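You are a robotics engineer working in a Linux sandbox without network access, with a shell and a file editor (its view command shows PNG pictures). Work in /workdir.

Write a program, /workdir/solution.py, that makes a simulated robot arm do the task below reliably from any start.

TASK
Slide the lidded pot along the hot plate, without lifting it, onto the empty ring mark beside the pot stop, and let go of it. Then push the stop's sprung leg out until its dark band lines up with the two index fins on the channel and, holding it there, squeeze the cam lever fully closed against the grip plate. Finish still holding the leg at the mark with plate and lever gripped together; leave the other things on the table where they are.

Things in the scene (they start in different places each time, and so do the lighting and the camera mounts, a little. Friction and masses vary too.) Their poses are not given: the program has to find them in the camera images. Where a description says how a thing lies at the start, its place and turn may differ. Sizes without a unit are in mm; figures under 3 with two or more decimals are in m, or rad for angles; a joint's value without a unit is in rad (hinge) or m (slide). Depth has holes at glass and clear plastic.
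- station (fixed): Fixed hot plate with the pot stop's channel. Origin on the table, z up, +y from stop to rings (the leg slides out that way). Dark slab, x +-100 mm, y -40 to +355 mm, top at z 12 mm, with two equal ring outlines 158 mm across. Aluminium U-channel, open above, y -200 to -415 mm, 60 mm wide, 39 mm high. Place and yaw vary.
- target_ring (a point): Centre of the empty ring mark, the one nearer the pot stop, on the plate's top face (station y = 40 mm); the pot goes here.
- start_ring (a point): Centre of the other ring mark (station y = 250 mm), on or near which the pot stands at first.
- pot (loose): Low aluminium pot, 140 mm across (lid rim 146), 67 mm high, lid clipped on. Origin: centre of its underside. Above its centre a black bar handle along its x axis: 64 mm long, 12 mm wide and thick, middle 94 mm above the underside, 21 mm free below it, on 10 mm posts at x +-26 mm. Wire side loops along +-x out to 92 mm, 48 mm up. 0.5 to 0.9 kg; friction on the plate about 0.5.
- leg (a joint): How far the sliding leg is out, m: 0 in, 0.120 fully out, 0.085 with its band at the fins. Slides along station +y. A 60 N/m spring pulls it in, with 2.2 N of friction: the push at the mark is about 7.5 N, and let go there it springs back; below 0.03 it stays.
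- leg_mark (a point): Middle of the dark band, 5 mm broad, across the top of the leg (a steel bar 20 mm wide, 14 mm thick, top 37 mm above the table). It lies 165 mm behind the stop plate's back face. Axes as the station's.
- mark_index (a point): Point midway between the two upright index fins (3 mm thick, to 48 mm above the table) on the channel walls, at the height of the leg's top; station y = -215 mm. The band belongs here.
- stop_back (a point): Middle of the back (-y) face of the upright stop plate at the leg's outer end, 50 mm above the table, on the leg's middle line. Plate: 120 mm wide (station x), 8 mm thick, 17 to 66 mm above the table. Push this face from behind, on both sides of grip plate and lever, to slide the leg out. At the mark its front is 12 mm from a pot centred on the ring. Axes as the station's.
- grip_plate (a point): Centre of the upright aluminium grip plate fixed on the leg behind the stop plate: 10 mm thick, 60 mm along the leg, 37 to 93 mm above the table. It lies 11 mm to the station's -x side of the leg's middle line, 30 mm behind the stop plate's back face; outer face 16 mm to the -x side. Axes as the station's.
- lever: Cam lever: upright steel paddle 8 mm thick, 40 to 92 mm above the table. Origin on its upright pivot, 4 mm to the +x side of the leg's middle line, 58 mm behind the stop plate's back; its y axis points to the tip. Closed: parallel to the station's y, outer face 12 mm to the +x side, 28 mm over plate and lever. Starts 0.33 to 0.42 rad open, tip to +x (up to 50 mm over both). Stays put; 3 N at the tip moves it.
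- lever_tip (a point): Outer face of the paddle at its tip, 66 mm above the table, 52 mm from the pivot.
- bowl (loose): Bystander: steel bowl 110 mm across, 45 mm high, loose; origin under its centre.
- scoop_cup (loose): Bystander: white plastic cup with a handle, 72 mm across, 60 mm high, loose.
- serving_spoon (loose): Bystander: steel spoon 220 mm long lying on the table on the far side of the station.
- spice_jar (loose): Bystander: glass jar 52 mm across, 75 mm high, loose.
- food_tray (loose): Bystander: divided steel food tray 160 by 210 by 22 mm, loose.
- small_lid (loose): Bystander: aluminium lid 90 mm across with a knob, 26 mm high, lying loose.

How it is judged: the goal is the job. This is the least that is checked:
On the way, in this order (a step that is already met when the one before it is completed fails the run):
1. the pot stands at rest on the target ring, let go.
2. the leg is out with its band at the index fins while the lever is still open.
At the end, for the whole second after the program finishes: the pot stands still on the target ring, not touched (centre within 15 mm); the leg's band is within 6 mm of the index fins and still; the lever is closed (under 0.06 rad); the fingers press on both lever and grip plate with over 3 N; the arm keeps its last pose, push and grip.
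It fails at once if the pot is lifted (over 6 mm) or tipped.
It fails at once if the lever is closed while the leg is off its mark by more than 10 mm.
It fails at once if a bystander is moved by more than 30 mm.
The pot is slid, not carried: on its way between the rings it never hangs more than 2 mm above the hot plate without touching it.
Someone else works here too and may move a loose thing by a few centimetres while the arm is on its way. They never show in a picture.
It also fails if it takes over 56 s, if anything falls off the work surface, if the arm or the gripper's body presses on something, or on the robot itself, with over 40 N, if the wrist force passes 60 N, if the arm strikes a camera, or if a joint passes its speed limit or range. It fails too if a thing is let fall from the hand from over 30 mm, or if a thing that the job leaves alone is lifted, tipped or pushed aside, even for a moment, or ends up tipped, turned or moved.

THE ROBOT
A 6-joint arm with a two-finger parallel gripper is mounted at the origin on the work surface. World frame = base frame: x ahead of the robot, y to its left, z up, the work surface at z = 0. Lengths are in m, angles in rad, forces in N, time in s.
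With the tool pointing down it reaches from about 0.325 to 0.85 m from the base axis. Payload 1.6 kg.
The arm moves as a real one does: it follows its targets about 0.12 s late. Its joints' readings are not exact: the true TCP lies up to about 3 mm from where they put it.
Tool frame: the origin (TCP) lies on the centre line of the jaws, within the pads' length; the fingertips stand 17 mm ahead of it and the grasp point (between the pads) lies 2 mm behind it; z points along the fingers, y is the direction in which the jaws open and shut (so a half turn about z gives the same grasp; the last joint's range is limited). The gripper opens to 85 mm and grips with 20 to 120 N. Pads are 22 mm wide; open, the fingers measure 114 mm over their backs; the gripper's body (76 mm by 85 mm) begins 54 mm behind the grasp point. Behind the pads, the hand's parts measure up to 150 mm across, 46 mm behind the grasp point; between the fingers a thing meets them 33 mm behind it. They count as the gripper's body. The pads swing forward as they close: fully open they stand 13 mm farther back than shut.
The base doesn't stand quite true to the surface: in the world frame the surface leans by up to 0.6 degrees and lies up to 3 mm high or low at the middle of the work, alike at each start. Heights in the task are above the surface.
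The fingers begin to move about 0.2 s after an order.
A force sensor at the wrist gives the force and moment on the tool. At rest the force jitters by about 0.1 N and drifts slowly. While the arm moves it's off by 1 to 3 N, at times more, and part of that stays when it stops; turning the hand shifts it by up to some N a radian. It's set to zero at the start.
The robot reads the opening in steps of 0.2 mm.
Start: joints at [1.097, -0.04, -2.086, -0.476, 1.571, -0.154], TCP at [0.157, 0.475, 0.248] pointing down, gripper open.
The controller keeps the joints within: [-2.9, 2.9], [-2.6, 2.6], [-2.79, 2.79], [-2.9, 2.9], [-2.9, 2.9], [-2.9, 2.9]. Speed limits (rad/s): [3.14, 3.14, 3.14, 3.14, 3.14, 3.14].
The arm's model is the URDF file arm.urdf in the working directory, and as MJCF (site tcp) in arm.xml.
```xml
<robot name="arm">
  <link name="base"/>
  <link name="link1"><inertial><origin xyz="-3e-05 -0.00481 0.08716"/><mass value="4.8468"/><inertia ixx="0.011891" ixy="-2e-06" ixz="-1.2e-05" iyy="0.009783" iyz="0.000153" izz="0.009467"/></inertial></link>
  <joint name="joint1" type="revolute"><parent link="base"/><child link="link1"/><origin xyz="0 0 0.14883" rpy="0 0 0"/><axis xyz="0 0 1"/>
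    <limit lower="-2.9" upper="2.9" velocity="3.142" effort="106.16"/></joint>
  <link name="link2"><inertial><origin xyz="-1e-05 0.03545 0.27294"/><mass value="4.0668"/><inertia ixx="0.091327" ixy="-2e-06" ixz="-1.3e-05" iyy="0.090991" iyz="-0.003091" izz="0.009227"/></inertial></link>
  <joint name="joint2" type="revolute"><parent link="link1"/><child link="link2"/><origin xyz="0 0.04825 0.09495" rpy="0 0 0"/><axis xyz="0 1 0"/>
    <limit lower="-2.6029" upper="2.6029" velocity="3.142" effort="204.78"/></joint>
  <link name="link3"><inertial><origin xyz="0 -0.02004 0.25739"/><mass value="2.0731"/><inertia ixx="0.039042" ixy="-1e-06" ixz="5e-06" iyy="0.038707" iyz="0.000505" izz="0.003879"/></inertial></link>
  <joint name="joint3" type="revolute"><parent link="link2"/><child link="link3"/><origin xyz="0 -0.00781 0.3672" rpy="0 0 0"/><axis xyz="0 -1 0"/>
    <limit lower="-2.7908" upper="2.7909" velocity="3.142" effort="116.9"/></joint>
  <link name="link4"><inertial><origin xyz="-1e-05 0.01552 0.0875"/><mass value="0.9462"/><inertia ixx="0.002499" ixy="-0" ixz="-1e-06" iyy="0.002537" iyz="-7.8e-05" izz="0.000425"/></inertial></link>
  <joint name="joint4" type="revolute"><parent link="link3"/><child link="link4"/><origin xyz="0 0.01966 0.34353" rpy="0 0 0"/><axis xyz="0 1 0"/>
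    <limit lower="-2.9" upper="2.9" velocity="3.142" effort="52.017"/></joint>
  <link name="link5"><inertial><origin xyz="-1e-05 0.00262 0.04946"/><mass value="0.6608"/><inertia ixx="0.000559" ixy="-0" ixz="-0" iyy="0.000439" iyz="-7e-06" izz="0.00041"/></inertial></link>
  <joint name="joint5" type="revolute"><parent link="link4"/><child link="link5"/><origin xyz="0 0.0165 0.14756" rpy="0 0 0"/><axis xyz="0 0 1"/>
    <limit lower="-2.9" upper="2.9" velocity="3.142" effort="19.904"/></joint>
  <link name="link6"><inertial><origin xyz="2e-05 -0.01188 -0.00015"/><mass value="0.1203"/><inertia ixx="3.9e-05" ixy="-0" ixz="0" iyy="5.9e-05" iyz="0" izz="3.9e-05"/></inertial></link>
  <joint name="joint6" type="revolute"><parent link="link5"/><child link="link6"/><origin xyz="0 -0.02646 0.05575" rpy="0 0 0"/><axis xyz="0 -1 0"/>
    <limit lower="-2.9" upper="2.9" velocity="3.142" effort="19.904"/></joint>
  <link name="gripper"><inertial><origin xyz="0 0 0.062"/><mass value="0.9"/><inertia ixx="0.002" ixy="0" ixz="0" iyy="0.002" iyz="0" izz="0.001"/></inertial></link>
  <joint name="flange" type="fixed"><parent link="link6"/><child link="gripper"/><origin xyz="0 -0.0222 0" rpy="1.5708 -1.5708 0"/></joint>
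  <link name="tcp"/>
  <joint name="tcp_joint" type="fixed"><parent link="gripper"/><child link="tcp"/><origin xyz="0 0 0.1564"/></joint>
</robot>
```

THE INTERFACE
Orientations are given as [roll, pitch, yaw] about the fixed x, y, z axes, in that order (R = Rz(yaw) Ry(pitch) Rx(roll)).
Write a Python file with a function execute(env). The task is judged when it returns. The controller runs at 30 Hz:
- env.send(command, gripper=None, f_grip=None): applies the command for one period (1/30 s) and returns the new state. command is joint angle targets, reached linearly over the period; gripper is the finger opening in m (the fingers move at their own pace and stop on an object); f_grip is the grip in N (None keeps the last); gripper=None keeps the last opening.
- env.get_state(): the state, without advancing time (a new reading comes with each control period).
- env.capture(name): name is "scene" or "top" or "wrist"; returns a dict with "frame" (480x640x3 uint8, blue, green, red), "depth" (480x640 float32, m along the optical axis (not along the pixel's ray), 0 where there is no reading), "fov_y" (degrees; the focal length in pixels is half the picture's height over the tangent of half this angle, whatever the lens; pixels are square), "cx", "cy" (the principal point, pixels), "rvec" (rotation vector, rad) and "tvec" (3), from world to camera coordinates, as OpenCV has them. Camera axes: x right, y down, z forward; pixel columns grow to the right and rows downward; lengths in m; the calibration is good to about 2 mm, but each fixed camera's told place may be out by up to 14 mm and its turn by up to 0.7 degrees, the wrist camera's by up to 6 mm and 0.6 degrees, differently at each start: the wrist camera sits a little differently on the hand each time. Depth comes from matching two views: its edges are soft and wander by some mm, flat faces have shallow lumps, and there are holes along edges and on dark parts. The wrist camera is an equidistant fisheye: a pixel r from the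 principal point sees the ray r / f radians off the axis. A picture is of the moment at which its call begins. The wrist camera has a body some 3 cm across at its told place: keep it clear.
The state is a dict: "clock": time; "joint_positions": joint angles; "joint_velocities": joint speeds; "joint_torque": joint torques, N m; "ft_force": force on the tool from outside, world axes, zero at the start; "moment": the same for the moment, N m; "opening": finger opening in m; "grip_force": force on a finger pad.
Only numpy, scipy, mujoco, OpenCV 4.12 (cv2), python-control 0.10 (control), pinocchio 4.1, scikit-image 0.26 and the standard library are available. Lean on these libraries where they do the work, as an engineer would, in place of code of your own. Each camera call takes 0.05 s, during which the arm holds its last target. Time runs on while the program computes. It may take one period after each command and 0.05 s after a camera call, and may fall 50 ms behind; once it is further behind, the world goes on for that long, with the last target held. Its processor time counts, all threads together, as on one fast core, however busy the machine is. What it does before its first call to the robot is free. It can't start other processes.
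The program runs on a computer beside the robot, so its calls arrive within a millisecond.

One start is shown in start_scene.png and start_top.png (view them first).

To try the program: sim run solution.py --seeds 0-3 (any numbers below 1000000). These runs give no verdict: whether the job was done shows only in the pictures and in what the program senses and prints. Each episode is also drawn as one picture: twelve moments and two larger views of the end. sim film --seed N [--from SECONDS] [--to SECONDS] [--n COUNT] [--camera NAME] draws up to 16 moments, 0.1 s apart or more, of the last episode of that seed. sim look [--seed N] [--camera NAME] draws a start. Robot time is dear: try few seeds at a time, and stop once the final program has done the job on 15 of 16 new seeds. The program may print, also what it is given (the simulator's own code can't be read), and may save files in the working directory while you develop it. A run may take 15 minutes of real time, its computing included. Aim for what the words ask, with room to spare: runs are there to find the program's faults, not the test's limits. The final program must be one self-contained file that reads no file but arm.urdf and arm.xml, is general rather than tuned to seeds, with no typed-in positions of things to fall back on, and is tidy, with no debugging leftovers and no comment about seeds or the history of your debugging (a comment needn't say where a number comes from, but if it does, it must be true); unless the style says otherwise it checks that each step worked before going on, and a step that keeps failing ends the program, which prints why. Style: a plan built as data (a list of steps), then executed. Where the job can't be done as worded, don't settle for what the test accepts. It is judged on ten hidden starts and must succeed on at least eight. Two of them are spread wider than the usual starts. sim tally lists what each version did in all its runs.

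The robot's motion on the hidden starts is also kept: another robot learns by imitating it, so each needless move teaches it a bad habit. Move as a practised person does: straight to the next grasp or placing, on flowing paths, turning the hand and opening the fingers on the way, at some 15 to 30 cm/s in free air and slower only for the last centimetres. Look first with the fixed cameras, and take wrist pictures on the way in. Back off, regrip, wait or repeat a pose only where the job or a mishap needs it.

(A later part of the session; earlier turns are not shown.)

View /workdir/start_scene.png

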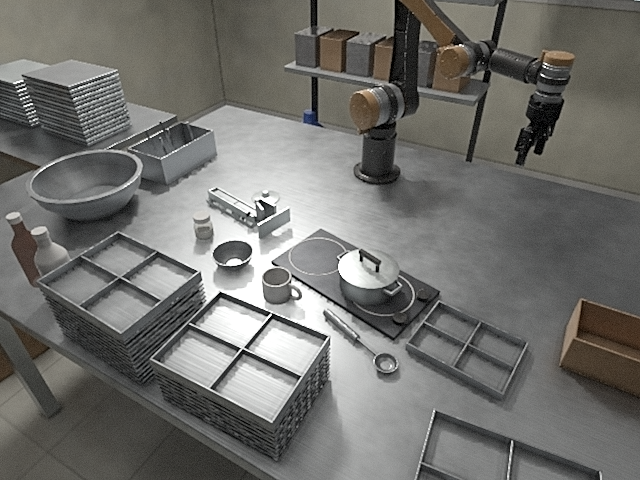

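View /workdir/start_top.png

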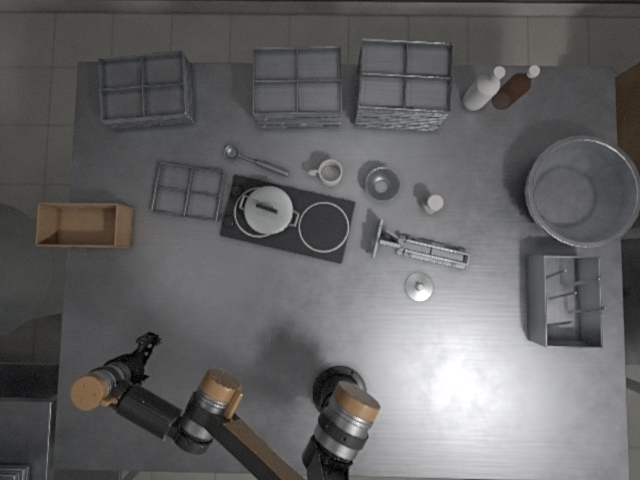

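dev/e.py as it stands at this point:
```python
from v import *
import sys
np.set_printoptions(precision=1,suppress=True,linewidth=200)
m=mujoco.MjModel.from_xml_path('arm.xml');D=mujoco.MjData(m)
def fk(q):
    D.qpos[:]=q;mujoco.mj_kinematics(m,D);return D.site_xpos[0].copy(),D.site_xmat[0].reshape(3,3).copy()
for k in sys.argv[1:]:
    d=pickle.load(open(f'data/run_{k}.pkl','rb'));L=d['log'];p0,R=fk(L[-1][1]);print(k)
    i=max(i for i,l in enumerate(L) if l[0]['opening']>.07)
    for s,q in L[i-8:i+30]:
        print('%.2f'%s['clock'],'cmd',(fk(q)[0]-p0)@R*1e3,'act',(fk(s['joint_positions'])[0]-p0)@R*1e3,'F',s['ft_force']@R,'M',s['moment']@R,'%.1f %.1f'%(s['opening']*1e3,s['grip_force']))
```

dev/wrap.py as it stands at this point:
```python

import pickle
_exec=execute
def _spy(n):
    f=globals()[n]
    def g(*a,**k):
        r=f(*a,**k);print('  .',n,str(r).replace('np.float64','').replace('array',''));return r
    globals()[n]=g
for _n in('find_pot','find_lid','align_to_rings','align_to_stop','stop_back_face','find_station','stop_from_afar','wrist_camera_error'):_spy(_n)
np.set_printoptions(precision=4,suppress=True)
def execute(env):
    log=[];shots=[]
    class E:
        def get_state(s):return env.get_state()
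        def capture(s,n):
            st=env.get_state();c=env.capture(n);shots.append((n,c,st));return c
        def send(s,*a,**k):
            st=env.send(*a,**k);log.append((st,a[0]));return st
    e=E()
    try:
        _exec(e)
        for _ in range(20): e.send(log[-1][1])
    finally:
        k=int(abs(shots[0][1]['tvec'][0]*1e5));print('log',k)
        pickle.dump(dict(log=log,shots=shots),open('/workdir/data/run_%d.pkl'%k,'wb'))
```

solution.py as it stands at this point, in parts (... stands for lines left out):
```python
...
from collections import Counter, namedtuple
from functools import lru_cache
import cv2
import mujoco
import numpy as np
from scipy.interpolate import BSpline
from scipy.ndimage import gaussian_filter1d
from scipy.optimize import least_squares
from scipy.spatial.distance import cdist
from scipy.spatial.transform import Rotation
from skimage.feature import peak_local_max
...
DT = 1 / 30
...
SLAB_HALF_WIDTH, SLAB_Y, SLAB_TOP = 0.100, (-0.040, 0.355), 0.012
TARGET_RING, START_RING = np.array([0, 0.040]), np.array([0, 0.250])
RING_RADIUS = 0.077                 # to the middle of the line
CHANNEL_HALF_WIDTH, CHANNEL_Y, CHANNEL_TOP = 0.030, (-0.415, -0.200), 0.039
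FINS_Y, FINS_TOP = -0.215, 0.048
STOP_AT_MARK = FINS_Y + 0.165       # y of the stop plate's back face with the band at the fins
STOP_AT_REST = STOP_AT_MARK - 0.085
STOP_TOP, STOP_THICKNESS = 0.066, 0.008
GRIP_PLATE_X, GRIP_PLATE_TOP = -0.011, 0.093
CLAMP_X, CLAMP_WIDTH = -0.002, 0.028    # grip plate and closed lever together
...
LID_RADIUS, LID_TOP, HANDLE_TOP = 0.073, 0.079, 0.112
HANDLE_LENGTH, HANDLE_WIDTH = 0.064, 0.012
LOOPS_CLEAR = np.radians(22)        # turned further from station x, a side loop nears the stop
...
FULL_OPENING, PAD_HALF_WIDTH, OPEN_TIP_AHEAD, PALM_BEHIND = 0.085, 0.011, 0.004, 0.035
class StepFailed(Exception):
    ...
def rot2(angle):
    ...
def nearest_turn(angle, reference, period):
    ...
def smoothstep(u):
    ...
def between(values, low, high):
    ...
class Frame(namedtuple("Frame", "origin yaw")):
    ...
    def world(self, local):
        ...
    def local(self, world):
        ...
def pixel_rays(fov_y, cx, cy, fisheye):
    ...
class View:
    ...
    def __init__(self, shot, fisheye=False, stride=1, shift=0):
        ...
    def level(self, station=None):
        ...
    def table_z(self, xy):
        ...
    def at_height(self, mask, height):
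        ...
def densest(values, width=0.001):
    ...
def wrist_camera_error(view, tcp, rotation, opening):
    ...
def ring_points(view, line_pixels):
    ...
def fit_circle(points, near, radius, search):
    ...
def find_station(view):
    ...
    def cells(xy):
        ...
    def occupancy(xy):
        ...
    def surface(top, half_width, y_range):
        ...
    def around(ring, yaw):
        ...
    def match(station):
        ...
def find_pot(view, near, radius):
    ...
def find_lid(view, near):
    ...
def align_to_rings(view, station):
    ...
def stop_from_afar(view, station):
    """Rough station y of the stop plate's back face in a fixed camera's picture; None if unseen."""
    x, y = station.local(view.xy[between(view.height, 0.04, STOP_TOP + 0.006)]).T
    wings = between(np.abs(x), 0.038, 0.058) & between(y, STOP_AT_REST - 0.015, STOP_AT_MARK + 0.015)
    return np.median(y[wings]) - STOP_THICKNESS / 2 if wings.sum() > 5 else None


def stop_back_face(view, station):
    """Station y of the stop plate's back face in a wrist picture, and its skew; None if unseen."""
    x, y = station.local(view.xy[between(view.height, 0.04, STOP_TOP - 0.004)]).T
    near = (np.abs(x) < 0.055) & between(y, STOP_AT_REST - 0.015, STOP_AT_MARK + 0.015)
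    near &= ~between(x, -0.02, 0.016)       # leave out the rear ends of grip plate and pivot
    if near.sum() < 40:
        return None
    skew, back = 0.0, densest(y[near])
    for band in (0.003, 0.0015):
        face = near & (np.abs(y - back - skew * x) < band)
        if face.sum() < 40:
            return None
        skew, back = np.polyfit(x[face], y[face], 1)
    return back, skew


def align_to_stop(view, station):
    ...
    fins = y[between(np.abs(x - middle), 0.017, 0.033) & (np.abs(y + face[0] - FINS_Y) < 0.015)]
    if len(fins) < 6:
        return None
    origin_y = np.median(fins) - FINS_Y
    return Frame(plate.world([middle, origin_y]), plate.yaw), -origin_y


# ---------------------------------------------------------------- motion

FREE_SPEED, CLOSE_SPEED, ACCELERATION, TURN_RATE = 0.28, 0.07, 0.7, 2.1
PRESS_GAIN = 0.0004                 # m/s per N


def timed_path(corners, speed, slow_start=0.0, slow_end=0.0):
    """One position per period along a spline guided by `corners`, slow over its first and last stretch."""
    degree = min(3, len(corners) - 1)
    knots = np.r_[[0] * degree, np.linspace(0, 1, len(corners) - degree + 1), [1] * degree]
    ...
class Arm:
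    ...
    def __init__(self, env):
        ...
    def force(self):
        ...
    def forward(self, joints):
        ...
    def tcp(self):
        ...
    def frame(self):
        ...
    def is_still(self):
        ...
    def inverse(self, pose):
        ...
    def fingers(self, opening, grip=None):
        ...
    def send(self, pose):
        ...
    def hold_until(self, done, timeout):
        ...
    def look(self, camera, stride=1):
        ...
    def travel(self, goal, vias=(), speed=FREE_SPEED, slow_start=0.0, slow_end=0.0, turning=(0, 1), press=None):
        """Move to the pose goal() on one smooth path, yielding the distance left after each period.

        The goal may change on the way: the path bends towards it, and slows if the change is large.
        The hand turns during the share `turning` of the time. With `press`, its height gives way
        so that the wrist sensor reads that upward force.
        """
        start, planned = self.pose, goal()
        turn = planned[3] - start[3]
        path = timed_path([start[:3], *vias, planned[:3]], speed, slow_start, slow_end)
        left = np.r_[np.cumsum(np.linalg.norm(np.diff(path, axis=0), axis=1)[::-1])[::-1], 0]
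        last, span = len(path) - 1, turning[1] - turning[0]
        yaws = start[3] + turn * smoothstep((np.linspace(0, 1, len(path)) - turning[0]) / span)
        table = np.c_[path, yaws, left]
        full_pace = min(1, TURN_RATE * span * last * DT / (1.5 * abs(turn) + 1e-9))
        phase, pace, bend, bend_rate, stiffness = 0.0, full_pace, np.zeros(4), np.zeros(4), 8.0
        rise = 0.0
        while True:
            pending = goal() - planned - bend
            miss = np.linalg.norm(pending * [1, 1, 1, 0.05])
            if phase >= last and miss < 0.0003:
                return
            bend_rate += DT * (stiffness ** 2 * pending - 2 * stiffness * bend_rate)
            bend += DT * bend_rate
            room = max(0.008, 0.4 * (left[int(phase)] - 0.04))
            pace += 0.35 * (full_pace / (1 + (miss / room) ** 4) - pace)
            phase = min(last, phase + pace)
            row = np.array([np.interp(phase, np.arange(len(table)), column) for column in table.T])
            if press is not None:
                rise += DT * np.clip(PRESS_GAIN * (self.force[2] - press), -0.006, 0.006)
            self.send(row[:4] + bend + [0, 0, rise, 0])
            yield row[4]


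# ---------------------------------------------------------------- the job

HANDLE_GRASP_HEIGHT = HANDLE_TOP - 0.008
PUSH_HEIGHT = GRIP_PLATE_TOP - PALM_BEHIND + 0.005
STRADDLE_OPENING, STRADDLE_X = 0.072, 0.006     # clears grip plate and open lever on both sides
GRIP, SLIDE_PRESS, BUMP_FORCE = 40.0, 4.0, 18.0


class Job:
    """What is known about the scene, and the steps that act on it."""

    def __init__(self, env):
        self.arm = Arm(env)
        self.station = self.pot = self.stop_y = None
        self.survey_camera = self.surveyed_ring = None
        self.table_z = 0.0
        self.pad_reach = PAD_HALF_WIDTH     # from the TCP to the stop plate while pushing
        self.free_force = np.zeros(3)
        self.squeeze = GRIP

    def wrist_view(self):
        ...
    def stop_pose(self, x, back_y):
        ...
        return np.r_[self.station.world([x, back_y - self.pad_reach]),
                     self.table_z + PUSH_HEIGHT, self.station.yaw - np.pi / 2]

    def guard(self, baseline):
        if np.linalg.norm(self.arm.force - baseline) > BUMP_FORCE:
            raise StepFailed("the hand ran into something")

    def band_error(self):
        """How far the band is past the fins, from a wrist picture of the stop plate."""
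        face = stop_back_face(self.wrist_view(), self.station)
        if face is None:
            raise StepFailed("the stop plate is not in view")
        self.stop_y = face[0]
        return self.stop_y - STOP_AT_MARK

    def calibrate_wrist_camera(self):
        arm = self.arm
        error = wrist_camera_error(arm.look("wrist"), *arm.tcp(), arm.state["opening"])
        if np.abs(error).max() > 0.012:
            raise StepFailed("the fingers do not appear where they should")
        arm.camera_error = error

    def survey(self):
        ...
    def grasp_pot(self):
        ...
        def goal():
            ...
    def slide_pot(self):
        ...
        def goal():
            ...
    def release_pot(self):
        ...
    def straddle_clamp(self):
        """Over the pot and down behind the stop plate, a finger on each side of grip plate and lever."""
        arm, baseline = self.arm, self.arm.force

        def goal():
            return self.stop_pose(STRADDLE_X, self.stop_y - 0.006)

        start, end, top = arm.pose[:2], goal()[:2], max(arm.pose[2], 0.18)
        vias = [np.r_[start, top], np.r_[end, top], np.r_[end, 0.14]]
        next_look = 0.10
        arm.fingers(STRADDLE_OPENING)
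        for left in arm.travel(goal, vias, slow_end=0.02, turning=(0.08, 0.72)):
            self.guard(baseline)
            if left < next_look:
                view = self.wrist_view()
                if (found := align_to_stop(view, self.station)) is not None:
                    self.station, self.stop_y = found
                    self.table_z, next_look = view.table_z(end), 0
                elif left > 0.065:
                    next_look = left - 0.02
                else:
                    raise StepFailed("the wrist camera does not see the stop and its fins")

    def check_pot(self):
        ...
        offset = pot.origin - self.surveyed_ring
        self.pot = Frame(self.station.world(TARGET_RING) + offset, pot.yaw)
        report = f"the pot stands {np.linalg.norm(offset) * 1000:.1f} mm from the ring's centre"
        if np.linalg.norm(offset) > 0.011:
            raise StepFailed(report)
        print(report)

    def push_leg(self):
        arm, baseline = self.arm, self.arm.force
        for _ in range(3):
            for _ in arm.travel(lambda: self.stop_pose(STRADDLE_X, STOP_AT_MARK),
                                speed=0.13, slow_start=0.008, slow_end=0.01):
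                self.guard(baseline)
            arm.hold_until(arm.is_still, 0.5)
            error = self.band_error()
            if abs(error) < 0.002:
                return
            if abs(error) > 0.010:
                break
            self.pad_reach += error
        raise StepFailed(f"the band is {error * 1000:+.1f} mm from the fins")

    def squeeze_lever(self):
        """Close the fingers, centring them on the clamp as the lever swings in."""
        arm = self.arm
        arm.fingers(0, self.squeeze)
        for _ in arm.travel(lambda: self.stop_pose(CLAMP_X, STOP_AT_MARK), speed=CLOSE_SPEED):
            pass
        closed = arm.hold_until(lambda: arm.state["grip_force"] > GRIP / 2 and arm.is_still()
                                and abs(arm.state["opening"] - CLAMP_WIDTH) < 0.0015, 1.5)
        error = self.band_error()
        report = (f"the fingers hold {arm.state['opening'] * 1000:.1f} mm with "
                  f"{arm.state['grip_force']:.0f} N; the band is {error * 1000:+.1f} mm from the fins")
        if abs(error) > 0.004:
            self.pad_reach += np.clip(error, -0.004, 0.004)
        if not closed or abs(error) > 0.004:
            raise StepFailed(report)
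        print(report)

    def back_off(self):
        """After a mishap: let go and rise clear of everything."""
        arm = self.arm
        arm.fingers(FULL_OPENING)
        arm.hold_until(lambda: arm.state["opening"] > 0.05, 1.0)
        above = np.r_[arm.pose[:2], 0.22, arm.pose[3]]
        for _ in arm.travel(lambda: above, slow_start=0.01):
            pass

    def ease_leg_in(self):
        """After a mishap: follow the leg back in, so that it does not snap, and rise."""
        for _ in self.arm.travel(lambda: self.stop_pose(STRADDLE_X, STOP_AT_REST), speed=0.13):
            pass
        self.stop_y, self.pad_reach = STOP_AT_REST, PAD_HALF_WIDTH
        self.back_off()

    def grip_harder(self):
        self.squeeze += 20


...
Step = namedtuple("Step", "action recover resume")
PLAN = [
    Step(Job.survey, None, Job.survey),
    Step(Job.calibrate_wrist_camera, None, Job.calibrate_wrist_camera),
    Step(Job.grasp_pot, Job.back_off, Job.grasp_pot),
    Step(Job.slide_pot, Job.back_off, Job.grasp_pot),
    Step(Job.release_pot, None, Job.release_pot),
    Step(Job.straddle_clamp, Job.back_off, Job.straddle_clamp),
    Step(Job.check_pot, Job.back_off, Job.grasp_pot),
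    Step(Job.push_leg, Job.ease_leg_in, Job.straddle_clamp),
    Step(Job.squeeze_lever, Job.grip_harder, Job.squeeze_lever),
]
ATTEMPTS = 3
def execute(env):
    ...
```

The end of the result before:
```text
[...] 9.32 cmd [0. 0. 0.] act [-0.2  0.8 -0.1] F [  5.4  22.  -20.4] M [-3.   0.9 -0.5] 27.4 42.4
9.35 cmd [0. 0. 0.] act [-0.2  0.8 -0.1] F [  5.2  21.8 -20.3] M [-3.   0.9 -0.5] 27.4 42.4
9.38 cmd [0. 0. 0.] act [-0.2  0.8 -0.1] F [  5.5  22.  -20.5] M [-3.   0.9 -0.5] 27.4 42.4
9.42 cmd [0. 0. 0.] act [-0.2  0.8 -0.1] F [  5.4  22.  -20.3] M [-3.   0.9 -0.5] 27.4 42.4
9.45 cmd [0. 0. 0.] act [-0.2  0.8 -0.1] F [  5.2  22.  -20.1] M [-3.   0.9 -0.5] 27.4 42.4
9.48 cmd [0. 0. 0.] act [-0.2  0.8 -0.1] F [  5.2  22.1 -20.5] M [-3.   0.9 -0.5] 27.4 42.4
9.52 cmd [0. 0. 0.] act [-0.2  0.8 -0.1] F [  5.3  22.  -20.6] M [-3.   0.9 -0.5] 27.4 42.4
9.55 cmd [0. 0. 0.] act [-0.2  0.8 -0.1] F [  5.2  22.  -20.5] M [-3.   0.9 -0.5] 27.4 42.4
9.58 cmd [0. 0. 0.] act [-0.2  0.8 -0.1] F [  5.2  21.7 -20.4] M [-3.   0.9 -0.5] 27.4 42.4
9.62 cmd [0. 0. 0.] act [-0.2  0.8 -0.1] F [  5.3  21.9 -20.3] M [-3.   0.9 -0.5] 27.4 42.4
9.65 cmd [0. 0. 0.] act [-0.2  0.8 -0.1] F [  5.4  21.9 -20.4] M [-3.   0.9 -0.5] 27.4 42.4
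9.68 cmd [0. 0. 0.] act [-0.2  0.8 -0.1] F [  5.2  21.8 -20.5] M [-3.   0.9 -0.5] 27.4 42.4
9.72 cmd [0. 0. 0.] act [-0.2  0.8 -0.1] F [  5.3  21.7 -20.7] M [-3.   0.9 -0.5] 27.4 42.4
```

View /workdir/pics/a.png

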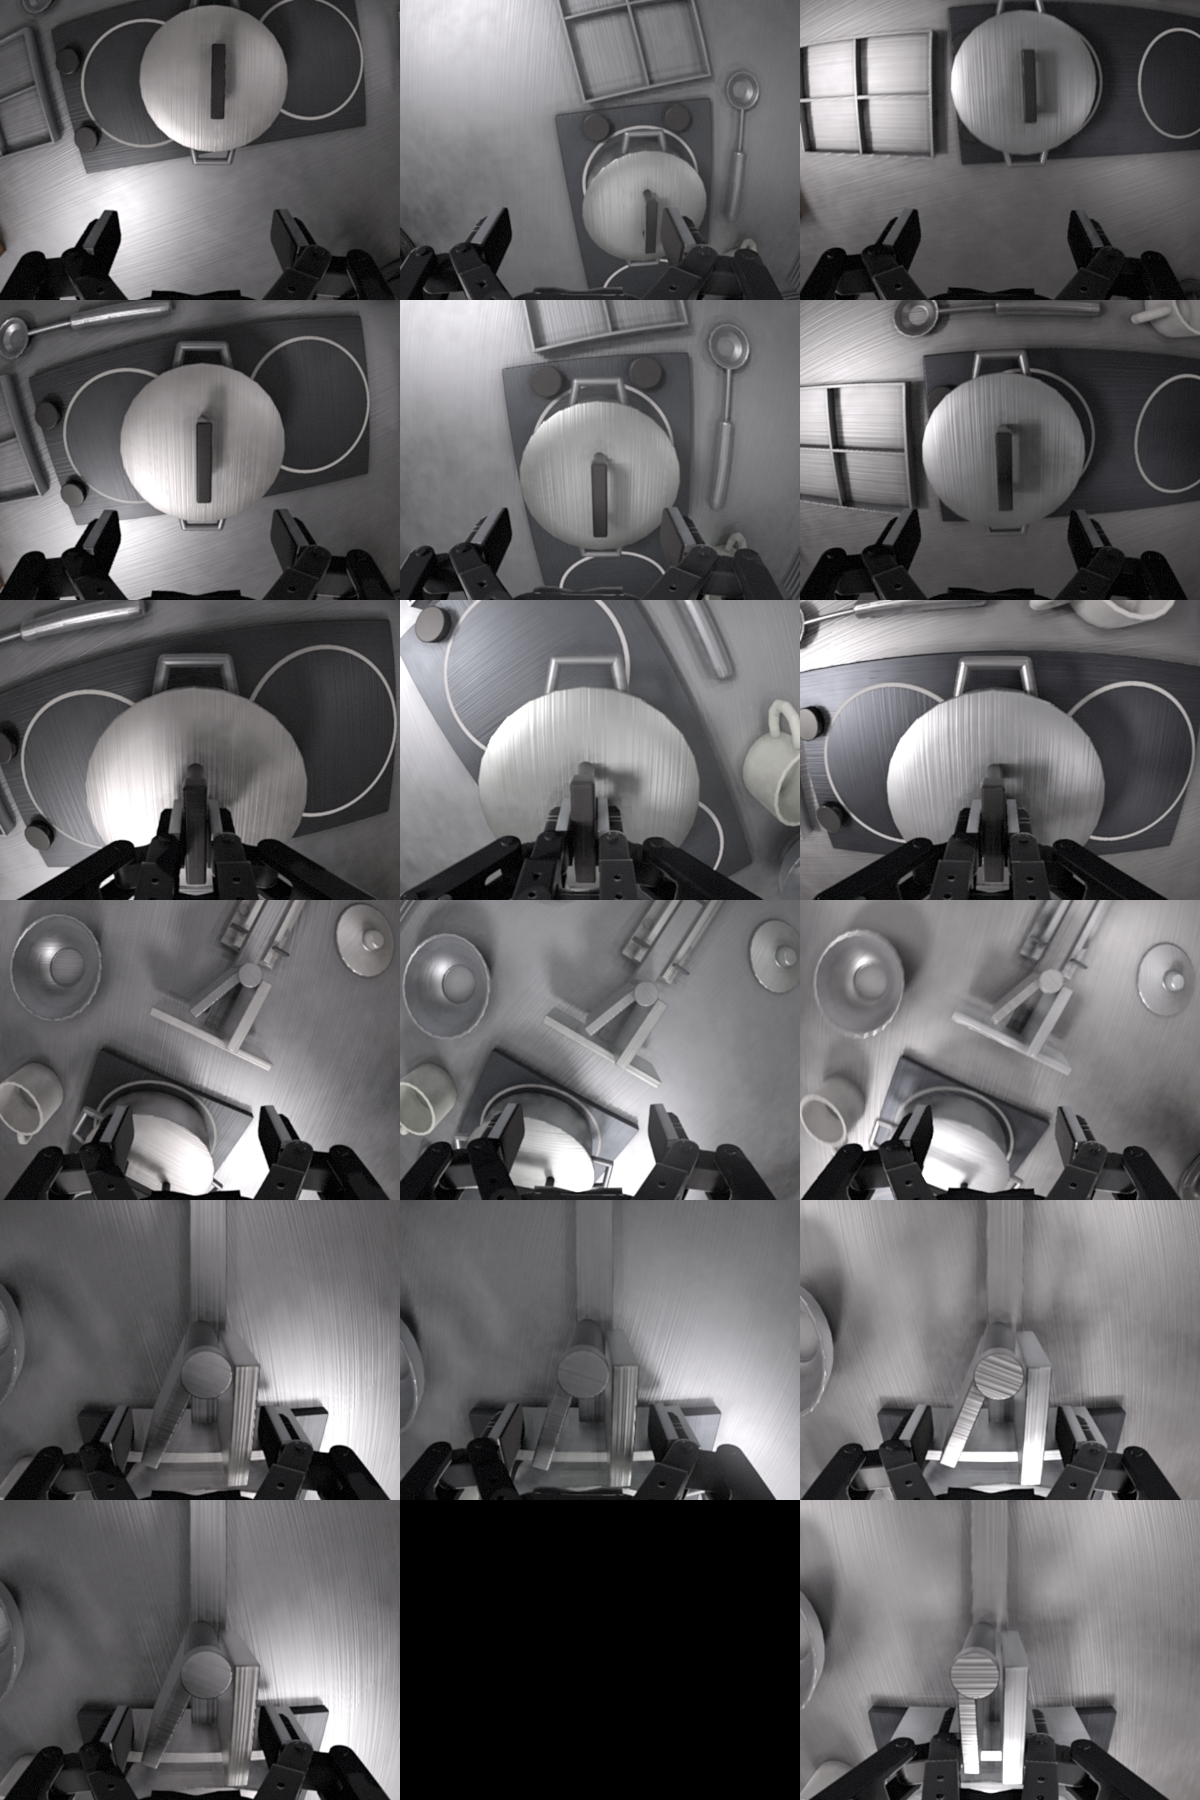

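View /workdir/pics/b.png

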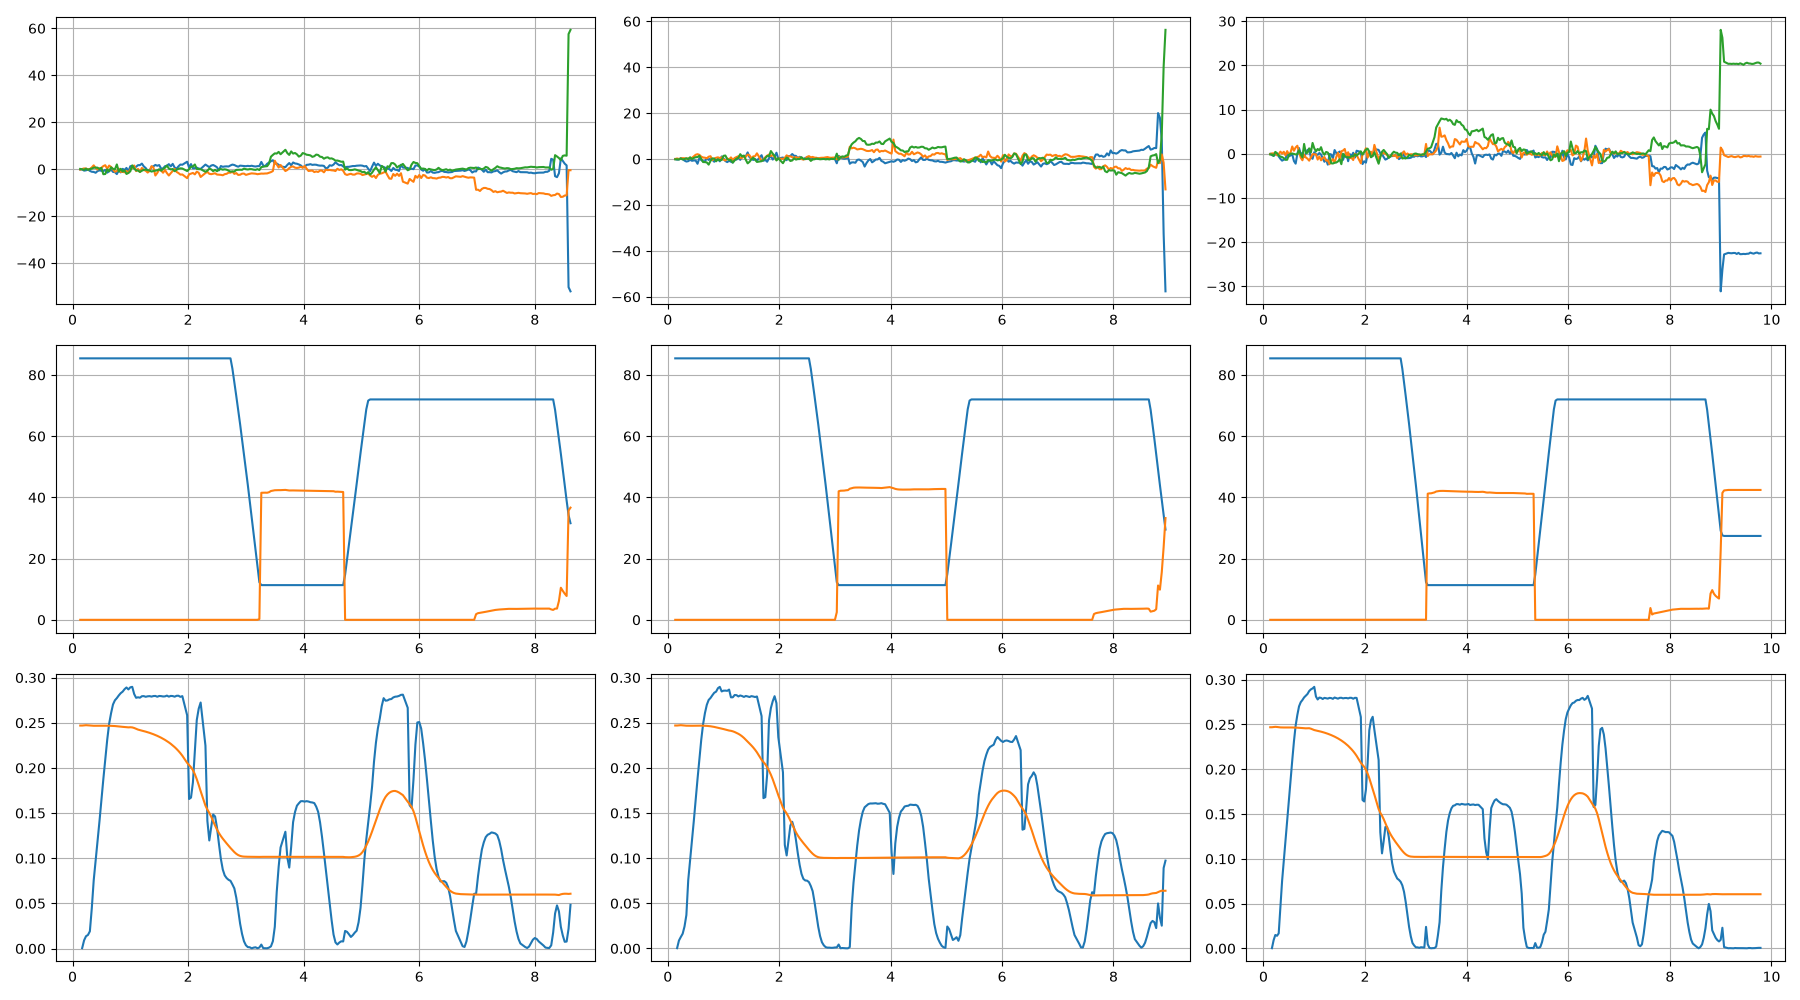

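```bash
cd /workdir; python3 - <<'E'
s=open('solution.py').read()
def R(a,b):
    global s
    assert s.count(a)==1,a
    s=s.replace(a,b)
def B(a,b,t):
    global s
    s=s[:s.index(a)]+t+s[s.index(b):]
B("def stop_back_face","# ---------------------------------------------------------------- motion",'''def find_stop(view, station):
    """The frame at the middle of the stop plate's back face in a wrist picture; None if unseen."""
    x, y = station.local(view.xy[between(view.height, 0.04, STOP_TOP - 0.004)]).T
    near = (np.abs(x) < 0.055) & between(y, STOP_AT_REST - 0.015, STOP_AT_MARK + 0.015)
    near &= ~between(x, -0.02, 0.016)       # leave out the rear ends of grip plate and pivot
    if near.sum() < 40:
        return None
    skew, back = 0.0, densest(y[near])
    for band in (0.003, 0.0015):
        face = near & (np.abs(y - back - skew * x) < band)
        if face.sum() < 40:
            return None
        skew, back = np.polyfit(x[face], y[face], 1)
    plate = Frame(station.world([0, back]), station.yaw + skew)
    # The grip plate's top, the -x one of the two high strips, gives the leg's middle line.
    x, y = plate.local(view.xy[np.abs(view.height - GRIP_PLATE_TOP) < 0.003]).T
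    tops = x[(np.abs(x) < 0.026) & between(y, -0.045, -0.02)]
    if len(tops) < 30 or abs(skew) > 0.08:
        return None
    middle = np.median(tops[tops < np.percentile(tops, 10) + 0.010]) - GRIP_PLATE_X
    return Frame(plate.world([middle, 0]), plate.yaw)


def align_to_fins(view, station, stop):
    """The station lined up with the leg and with the index fins in a wrist picture; None if unseen."""
    expected = stop.local(station.world([0, FINS_Y]))[1]
    x, y = stop.local(view.xy[between(view.height, FINS_TOP - 0.005, FINS_TOP + 0.003)]).T
    fins = y[between(np.abs(x), 0.017, 0.033) & (np.abs(y - expected) < 0.015)]
    return Frame(stop.world([0, np.median(fins) - FINS_Y]), stop.yaw) if len(fins) > 5 else None


''')
B("    def band_error","    def calibrate",'''    def stop_error(self):
        """How far the stop plate is beside and past its place at the mark, from a wrist picture."""
        stop = find_stop(self.wrist_view(), self.station)
        if stop is None:
            raise StepFailed("the stop plate is not in view")
        return self.station.local(stop.origin) - [0, STOP_AT_MARK]

''')
R('''                if (found := align_to_stop(view, self.station)) is not None:
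                    self.station, self.stop_y = found
''','''                stop = find_stop(view, self.station)
                station = stop and align_to_fins(view, self.station, stop)
                if station is not None:
                    self.station, self.stop_y = station, station.local(stop.origin)[1]
''')
R("next_look = 0.10\n","next_look = 0.09\n")
R("left > 0.065:\n                    next_look = left - 0.02","left > 0.06:\n                    next_look = left - 0.012")
B("    def push_leg","    def back_off",'''    def push_leg(self):
        arm = self.arm
        self.free_force = arm.force
        for _ in range(3):
            for _ in arm.travel(lambda: self.stop_pose(STRADDLE_X, STOP_AT_MARK),
                                speed=0.15, slow_start=0.008, slow_end=0.01):
                self.guard(self.free_force)
            arm.hold_until(arm.is_still, 0.5)
            beside, past = self.stop_error()
            if abs(past) < 0.003:
                self.clamp_x = CLAMP_X + beside
                return
            if abs(past) > 0.010:
                break
            self.pad_reach += past
        raise StepFailed(f"the band is {past * 1000:+.1f} mm from the fins")

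    def squeeze_lever(self):
        """Close the fingers ever more gently while the hand centres itself on the rigid clamp."""
        arm = self.arm
        start, centred = arm.pose, self.stop_pose(self.clamp_x, STOP_AT_MARK)
        axes = np.array([[*rot2(self.station.yaw)[:, 0], 0], [0, 0, 1]])    # across the leg, and up
        order, give, firm = arm.state["opening"], np.zeros(3), 0
        for time in np.arange(DT, 4.0, DT):
            order -= DT * np.clip(3.0 * (order - CLAMP_WIDTH), 0.018, 0.09)
            arm.fingers(order if order > CLAMP_WIDTH - 0.003 else 0, self.squeeze)
            load = axes @ (arm.force - self.free_force)
            if arm.state["opening"] < CLAMP_WIDTH + 0.006:
                give += DT * YIELD_GAIN * (load - np.clip(load, -3, 3)) @ axes
            arm.send(start + (centred - start) * smoothstep(time / 0.5) + np.r_[give, 0])
            closed = abs(arm.state["opening"] - CLAMP_WIDTH) < 0.0015
            both_press = arm.state["grip_force"] > 0.7 * self.squeeze and np.abs(load).max() < 10
            firm = firm + 1 if closed and both_press else 0
            if firm == 6:
                break
        past = self.stop_error()[1]
        report = (f"the fingers hold {arm.state['opening'] * 1000:.1f} mm with {arm.state['grip_force']:.0f} N "
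                  f"(side load {load[0]:+.0f} N); the band is {past * 1000:+.1f} mm from the fins")
        if firm < 6 or abs(past) > 0.005:
            raise StepFailed(report)
        print(report)

''')
s=s.replace("PRESS_GAIN","YIELD_GAIN")
R("GRIP, SLIDE_PRESS, BUMP_FORCE = 40.0, 4.0, 18.0","GRIP, SQUEEZE, SLIDE_PRESS, BUMP_FORCE = 40.0, 25.0, 4.0, 22.0")
R("self.squeeze = GRIP","self.clamp_x, self.squeeze = CLAMP_X, SQUEEZE")
R("self.squeeze += 20","self.squeeze += 10")
open('solution.py','w').write(s)
E
sed -i "s/'align_to_stop','stop_back_face'/'align_to_fins','find_stop'/" dev/wrap.py
sed -i 's/L\[i-8:i+30\]/L[i-2:i+60:2]/' dev/e.py
cat solution.py dev/wrap.py > dev/run.py; sim run dev/run.py --seeds 0-2 | grep -v '  \. '; python3 dev/e.py 4265 7004 3070
```

```text
seed 0: ran (11.25 s)
  peaks (forces smoothed over 0.04 s; joint_speed as a share of its limit): {'wrist_N': 33.61, 'joint_speed': 0.39}
  printed:
    the pot stands 2.2 mm from the ring's centre
    the fingers hold 27.6 mm with 26 N (side load +8 N); the band is -1.1 mm from the fins
    done: holding the leg at its mark with the lever closed
    log 4265
seed 1: ran (11.88 s)
  peaks (forces smoothed over 0.04 s; joint_speed as a share of its limit): {'wrist_N': 28.18, 'joint_speed': 0.55}
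  printed:
    the pot stands 1.9 mm from the ring's centre
    the fingers hold 27.4 mm with 25 N (side load +1 N); the band is -1.5 mm from the fins
    done: holding the leg at its mark with the lever closed
    log 7004
seed 2: ran (11.95 s)
  peaks (forces smoothed over 0.04 s; joint_speed as a share of its limit): {'wrist_N': 19.1, 'joint_speed': 0.45}
  printed:
    the pot stands 3.2 mm from the ring's centre
    the fingers hold 27.6 mm with 28 N (side load -0 N); the band is +0.0 mm from the fins
    done: holding the leg at its mark with the lever closed
    log 3070
seed 0 drawn, picture: /workdir/pics/film_15_0.png
seed 1 drawn, picture: /workdir/pics/film_15_1.png
seed 2 drawn, picture: /workdir/pics/film_15_2.png
3 run
4265
7.90 cmd [ 0.  -8.4  2.9] act [  1.9 -10.3   2.7] F [10.2 -6.4  3.3] M [1.  1.4 0.4] 72.0 3.6
7.97 cmd [ 0.  -6.9  2.9] act [  1.9 -10.2   2.8] F [10.3 -7.   0.6] M [1.2 1.4 0.4] 72.0 3.6
8.03 cmd [ 0.  -5.1  2.9] act [ 1.9 -9.7  2.4] F [10.6 -6.4 -2.4] M [1.2 1.4 0.4] 66.5 3.6
8.10 cmd [ 0.  -3.4  2.9] act [ 1.9 -8.2  2.4] F [10.  -6.4 -2.7] M [1.1 1.4 0.3] 60.7 3.6
8.17 cmd [ 0.  -2.1  2.9] act [ 1.9 -7.3  2. ] F [  9.  -19.    5.3] M [3.1 1.2 0.3] 54.8 9.8
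8.23 cmd [ 0.  -1.2  2.9] act [ 1.9 -7.3  0.9] F [  8.7 -18.5   1.5] M [3.1 1.2 0.3] 49.7 9.3
8.30 cmd [-0.  -1.1  2.9] act [ 1.9 -6.9  0.2] F [  9.  -17.3  -0.8] M [3.  1.2 0.3] 45.5 8.8
8.37 cmd [-0.  -1.1  2.9] act [ 1.9 -6.5 -0.1] F [  9.7 -15.1  -3.7] M [2.7 1.2 0.3] 42.1 8.1
8.43 cmd [-0.  -1.1  2.9] act [ 1.8 -5.9 -0.1] F [  9.9 -12.4  -5.9] M [2.4 1.3 0.3] 39.5 7.3
8.50 cmd [-0.  -1.1  2.9] act [ 1.8 -5.5  0.2] F [  9.6 -10.6  -7.9] M [2.  1.3 0.3] 37.4 6.3
8.57 cmd [-0.  -1.1  2.9] act [ 1.8 -5.1  0.5] F [  9.7 -11.2  -6. ] M [2.1 1.3 0.3] 35.5 6.4
8.63 cmd [-0.  -1.1  2.9] act [ 1.8 -4.7  0.6] F [ 10.4  -1.2 -14.5] M [0.3 1.4 0.4] 34.4 12.2
8.70 cmd [ 0.  -1.1  2.7] act [ 1.6 -4.2  0.6] F [ 10.2   7.7 -23.1] M [-1.4  1.5  0.4] 33.3 17.6
8.77 cmd [ 0.  -1.   2.1] act [ 1.4 -3.7  0.5] F [ 10.1  14.6 -27.7] M [-2.7  1.5  0.5] 32.1 21.5
8.83 cmd [ 0.  -0.6  1.5] act [ 1.2 -3.1  0.4] F [ 10.3  16.9 -27.1] M [-2.9  1.5  0.5] 31.0 22.5
8.90 cmd [ 0.  -0.3  0.8] act [ 1.2 -2.4  0.3] F [ 10.3  13.8 -21.4] M [-2.3  1.4  0.4] 29.7 20.4
8.97 cmd [-0.   0.   0.4] act [ 1.2 -1.8  0.2] F [ 10.5  10.7 -16.5] M [-1.7  1.4  0.4] 28.5 18.3
9.03 cmd [-0.   0.2  0.1] act [ 1.1 -1.4  0.1] F [ 9.2  3.1 -7.3] M [-0.1  1.2  0.3] 27.8 24.8
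9.10 cmd [-0.   0.2 -0. ] act [ 1.1 -1.3  0. ] F [ 8.3 -4.3  0.9] M [1.4 1.  0.3] 27.6 25.4
9.17 cmd [ 0.   0.1 -0. ] act [ 1.1 -1.3 -0. ] F [ 8.2 -7.4  3.2] M [1.9 1.  0.3] 27.6 25.6
9.23 cmd [0. 0. 0.] act [ 1.1 -1.3 -0. ] F [ 8.2 -7.8  3.2] M [2.  1.  0.3] 27.6 25.6
9.35 cmd [0. 0. 0.] act [ 1.1 -1.2 -0. ] F [ 8.2 -8.2  2.8] M [2.1 1.  0.3] 27.6 25.6
9.42 cmd [0. 0. 0.] act [ 1.1 -1.2 -0. ] F [ 8.1 -8.1  2.8] M [2.1 1.  0.3] 27.6 25.6
9.48 cmd [0. 0. 0.] act [ 1.1 -1.2 -0. ] F [ 8.1 -8.2  2.6] M [2.1 1.  0.3] 27.6 25.6
9.55 cmd [0. 0. 0.] act [ 1.1 -1.2 -0. ] F [ 8.1 -8.1  2.5] M [2.1 1.  0.3] 27.6 25.6
9.62 cmd [0. 0. 0.] act [ 1.1 -1.2 -0. ] F [ 8.2 -8.1  2.6] M [2.1 1.  0.3] 27.6 25.6
9.68 cmd [0. 0. 0.] act [ 1.1 -1.2 -0. ] F [ 8.1 -8.2  2.7] M [2.1 1.  0.3] 27.6 25.6
9.75 cmd [0. 0. 0.] act [ 1.1 -1.2 -0. ] F [ 8.3 -8.   2.6] M [2.1 1.  0.3] 27.6 25.6
9.82 cmd [0. 0. 0.] act [ 1.1 -1.2 -0. ] F [ 8.1 -8.1  2.7] M [2.1 1.  0.3] 27.6 25.6
9.88 cmd [0. 0. 0.] act [ 1.1 -1.2 -0. ] F [ 8.3 -8.2  2.8] M [2.1 1.  0.3] 27.6 25.6
9.95 cmd [0. 0. 0.] act [ 1.2 -1.2 -0. ] F [ 8.1 -8.2  2.5] M [2.1 1.  0.3] 27.6 25.6
7004
8.53 cmd [ 0.  -8.   2.4] act [ 1.  -8.6  3.4] F [ 5.8 -2.9  5.8] M [0.5 1.4 0.4] 72.0 3.6
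8.60 cmd [ 0.  -6.5  2.4] act [ 0.8 -8.3  3.2] F [ 5.3 -3.6  5.3] M [0.7 1.4 0.4] 72.0 3.6
8.67 cmd [-0.  -5.   2.4] act [ 0.7 -8.3  1.9] F [ 4.4 -4.4  0. ] M [1.  1.2 0.3] 66.5 3.2
8.73 cmd [-0.  -3.4  2.4] act [ 0.7 -7.6  1.2] F [ 5.1 -4.8 -1.2] M [1.1 1.2 0.3] 60.7 3.3
8.80 cmd [-0.  -2.2  2.4] act [ 0.7 -6.4  0.9] F [ 5.2 -4.7 -1.5] M [1.1 1.2 0.3] 54.6 3.4
8.87 cmd [-0.  -1.4  2.4] act [ 0.  -6.2  0.4] F [  4.2 -17.9   5.5] M [3.3 1.3 0.4] 49.7 11.6
8.93 cmd [-0.  -1.3  2.4] act [-0.5 -6.3 -0.4] F [  5.3 -15.9   1.8] M [3.  1.4 0.4] 45.5 9.3
9.00 cmd [-0.  -1.3  2.4] act [-0.5 -6.1 -0.8] F [  4.6 -14.1  -1.6] M [2.7 1.2 0.4] 42.1 8.4
9.07 cmd [-0.  -1.3  2.4] act [-0.5 -6.  -1. ] F [  3.6 -12.3  -3.6] M [2.5 1.1 0.3] 39.5 7.5
9.13 cmd [-0.  -1.3  2.4] act [-0.5 -5.8 -1. ] F [ 2.4 -8.3 -6.5] M [1.8 0.9 0.3] 37.4 7.2
9.20 cmd [-0.  -1.3  2.4] act [ 0.2 -5.  -0.8] F [ 2.1 -5.9 -8.2] M [1.2 0.7 0.2] 35.5 6.8
9.27 cmd [-0.  -1.3  2.4] act [ 0.7 -4.4 -0.8] F [  1.3   1.9 -13.4] M [-0.2  0.6  0.2] 34.2 9.2
9.33 cmd [-0.  -1.3  2.2] act [ 1.1 -3.8 -0.8] F [  1.6   7.7 -16.6] M [-1.2  0.7  0.2] 33.1 10.7
9.40 cmd [-0.  -1.2  1.8] act [ 1.6 -3.2 -0.8] F [  1.1  13.1 -20.2] M [-2.2  0.6  0.1] 31.9 11.6
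9.47 cmd [-0.  -1.   1.4] act [ 1.8 -2.6 -0.8] F [  1.1  15.2 -20.3] M [-2.5  0.5  0. ] 30.8 11.5
9.53 cmd [-0.  -0.7  0.9] act [ 1.9 -2.  -0.9] F [  1.8  16.3 -18.9] M [-2.6  0.6  0. ] 29.5 11.6
9.60 cmd [-0.  -0.4  0.5] act [ 1.9 -1.4 -1. ] F [  2.4  16.1 -17.3] M [-2.6  0.7  0. ] 28.4 12.1
9.67 cmd [-0.  -0.1  0.1] act [ 1.9 -1.1 -1.1] F [ 4.5  9.7 -9.5] M [-1.1  1.1  0. ] 27.6 24.1
9.73 cmd [0. 0. 0.] act [ 1.8 -1.  -1.1] F [ 5.3  3.8 -4. ] M [-0.   1.3  0. ] 27.6 24.8
9.80 cmd [0. 0. 0.] act [ 1.5 -1.  -1.2] F [ 5.4  1.4 -1.8] M [0.4 1.4 0. ] 27.4 25.3
9.87 cmd [0. 0. 0.] act [ 1.5 -1.  -1.2] F [ 5.5  0.5 -1. ] M [0.6 1.5 0. ] 27.4 25.4
9.98 cmd [0. 0. 0.] act [ 1.5 -1.  -1.2] F [ 5.2  0.4 -1.1] M [0.6 1.5 0. ] 27.4 25.4
10.05 cmd [0. 0. 0.] act [ 1.5 -1.  -1.2] F [ 5.2  0.5 -1.2] M [0.6 1.4 0. ] 27.4 25.4
10.12 cmd [0. 0. 0.] act [ 1.5 -1.  -1.2] F [ 5.4  0.5 -0.9] M [0.6 1.5 0.1] 27.4 25.4
10.18 cmd [0. 0. 0.] act [ 1.5 -1.  -1.2] F [ 5.2  0.5 -1.1] M [0.6 1.5 0. ] 27.4 25.4
10.25 cmd [0. 0. 0.] act [ 1.5 -1.  -1.2] F [ 5.4  0.5 -1. ] M [0.6 1.4 0. ] 27.4 25.4
10.32 cmd [0. 0. 0.] act [ 1.5 -1.  -1.2] F [ 5.4  0.5 -1.1] M [0.6 1.5 0. ] 27.4 25.4
10.38 cmd [0. 0. 0.] act [ 1.5 -1.  -1.2] F [ 5.4  0.4 -1.1] M [0.6 1.4 0. ] 27.4 25.4
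10.45 cmd [0. 0. 0.] act [ 1.5 -1.  -1.2] F [ 5.2  0.4 -1.1] M [0.6 1.5 0. ] 27.4 25.4
10.52 cmd [0. 0. 0.] act [ 1.5 -1.  -1.1] F [ 5.4  0.5 -1.2] M [0.6 1.5 0. ] 27.4 25.4
10.58 cmd [0. 0. 0.] act [ 1.5 -1.  -1.2] F [ 5.5  0.5 -1.1] M [0.6 1.5 0. ] 27.4 25.4
3070
8.57 cmd [ 0.  -7.1  0.6] act [ 1.1 -8.4  1.1] F [ 7.3 -1.3 -0.2] M [ 0.3  1.3 -0.3] 72.0 3.6
8.63 cmd [ 0.  -5.7  0.6] act [ 1.  -8.1  0.9] F [ 7.5 -5.6  3.3] M [ 1.2  1.3 -0.2] 72.0 3.6
8.70 cmd [ 0.  -4.1  0.6] act [ 0.9 -6.6  1. ] F [ 7.4  2.9 -5.8] M [-0.7  1.2 -0.3] 66.5 3.6
8.77 cmd [ 0.  -2.5  0.6] act [ 0.7 -5.   1.1] F [ 7.4  3.6 -5.2] M [-0.7  1.3 -0.3] 60.7 3.6
8.83 cmd [ 0.  -1.3  0.6] act [ 0.5 -3.8  0.7] F [ 7.7  3.8 -7.7] M [-0.7  1.2 -0.7] 54.8 9.6
8.90 cmd [ 0.  -0.5  0.6] act [ 0.3 -2.7  0.4] F [ 7.   3.1 -8.5] M [-0.6  1.2 -0.5] 49.7 8.5
8.97 cmd [-0.  -0.4  0.6] act [ 0.2 -1.8  0.3] F [ 7.2  3.2 -8.2] M [-0.6  1.2 -0.4] 45.5 7.8
9.03 cmd [-0.  -0.4  0.6] act [ 0.1 -1.2  0.3] F [ 7.2  3.8 -7.7] M [-0.6  1.3 -0.4] 42.1 7.1
9.10 cmd [-0.  -0.4  0.6] act [ 0.1 -0.9  0.4] F [ 7.2  3.5 -7.4] M [-0.6  1.3 -0.3] 39.5 6.6
9.17 cmd [-0.  -0.4  0.6] act [ 0.1 -0.7  0.5] F [ 7.3  3.6 -6.5] M [-0.6  1.3 -0.3] 37.4 6.4
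9.23 cmd [-0.  -0.4  0.6] act [ 0.  -0.7  0.6] F [ 7.2  3.6 -6. ] M [-0.6  1.3 -0.3] 35.5 6.4
9.30 cmd [-0.  -0.4  0.6] act [ 0.  -0.6  0.6] F [ 7.3  3.5 -5.3] M [-0.5  1.3 -0.3] 34.2 6.3
9.37 cmd [ 0.  -0.4  0.5] act [ 0.  -0.6  0.7] F [ 7.1  3.6 -5. ] M [-0.5  1.3 -0.3] 32.9 6.3
9.43 cmd [ 0.  -0.4  0.5] act [ 0.  -0.6  0.7] F [ 6.8  3.4 -4.7] M [-0.5  1.3 -0.3] 31.8 6.3
9.50 cmd [ 0.  -0.4  0.5] act [ 0.  -0.6  0.7] F [ 7.   3.1 -4.3] M [-0.5  1.3 -0.2] 30.6 6.3
9.57 cmd [ 0.  -0.4  0.4] act [ 0.  -0.6  0.7] F [ 6.9  3.  -4.4] M [-0.4  1.3 -0.2] 29.3 6.3
9.63 cmd [-0.  -0.4  0.4] act [ 0.  -0.3  0.7] F [  7.   11.5 -12. ] M [-1.8  1.2 -0.3] 28.4 12.5
9.70 cmd [-0.  -0.2  0.1] act [ 0.  -0.1  0.6] F [ 7.  11.  -9.8] M [-1.3  1.2 -0.4] 27.8 25.9
9.77 cmd [-0. -0.  0.] act [-0.  -0.   0.6] F [ 7.2  5.8 -3.1] M [-0.3  1.3 -0.4] 27.8 27.1
9.83 cmd [0. 0. 0.] act [-0.  -0.   0.5] F [7.4 2.1 1.3] M [ 0.4  1.3 -0.4] 27.6 27.9
9.90 cmd [0. 0. 0.] act [-0.  -0.   0.5] F [7.2 1.2 2.2] M [ 0.6  1.4 -0.4] 27.6 28.0
10.02 cmd [0. 0. 0.] act [-0.   0.   0.5] F [7.3 1.  2.6] M [ 0.7  1.4 -0.4] 27.6 28.0
10.08 cmd [0. 0. 0.] act [-0.  -0.   0.5] F [7.2 0.9 2.1] M [ 0.6  1.4 -0.4] 27.6 28.0
10.15 cmd [0. 0. 0.] act [-0.   0.   0.5] F [7.3 1.  2.4] M [ 0.6  1.3 -0.4] 27.6 28.0
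10.22 cmd [0. 0. 0.] act [-0.  -0.   0.5] F [7.2 1.1 2.3] M [ 0.6  1.4 -0.4] 27.6 28.0
10.28 cmd [0. 0. 0.] act [-0.  -0.   0.5] F [7.1 1.  2.2] M [ 0.6  1.4 -0.4] 27.6 28.0
10.35 cmd [0. 0. 0.] act [-0.   0.   0.5] F [7.3 1.2 2.4] M [ 0.6  1.3 -0.4] 27.6 28.0
10.42 cmd [0. 0. 0.] act [-0.   0.   0.5] F [7.1 1.2 2.3] M [ 0.7  1.3 -0.4] 27.6 28.0
10.48 cmd [0. 0. 0.] act [-0.  -0.   0.5] F [7.3 1.  2.4] M [ 0.6  1.4 -0.4] 27.6 28.0
10.55 cmd [0. 0. 0.] act [-0.  -0.   0.5] F [7.1 1.  2.4] M [ 0.6  1.4 -0.4] 27.6 28.0
10.62 cmd [0. 0. 0.] act [-0.   0.   0.5] F [7.3 1.1 2.3] M [ 0.7  1.4 -0.4] 27.6 28.0
```

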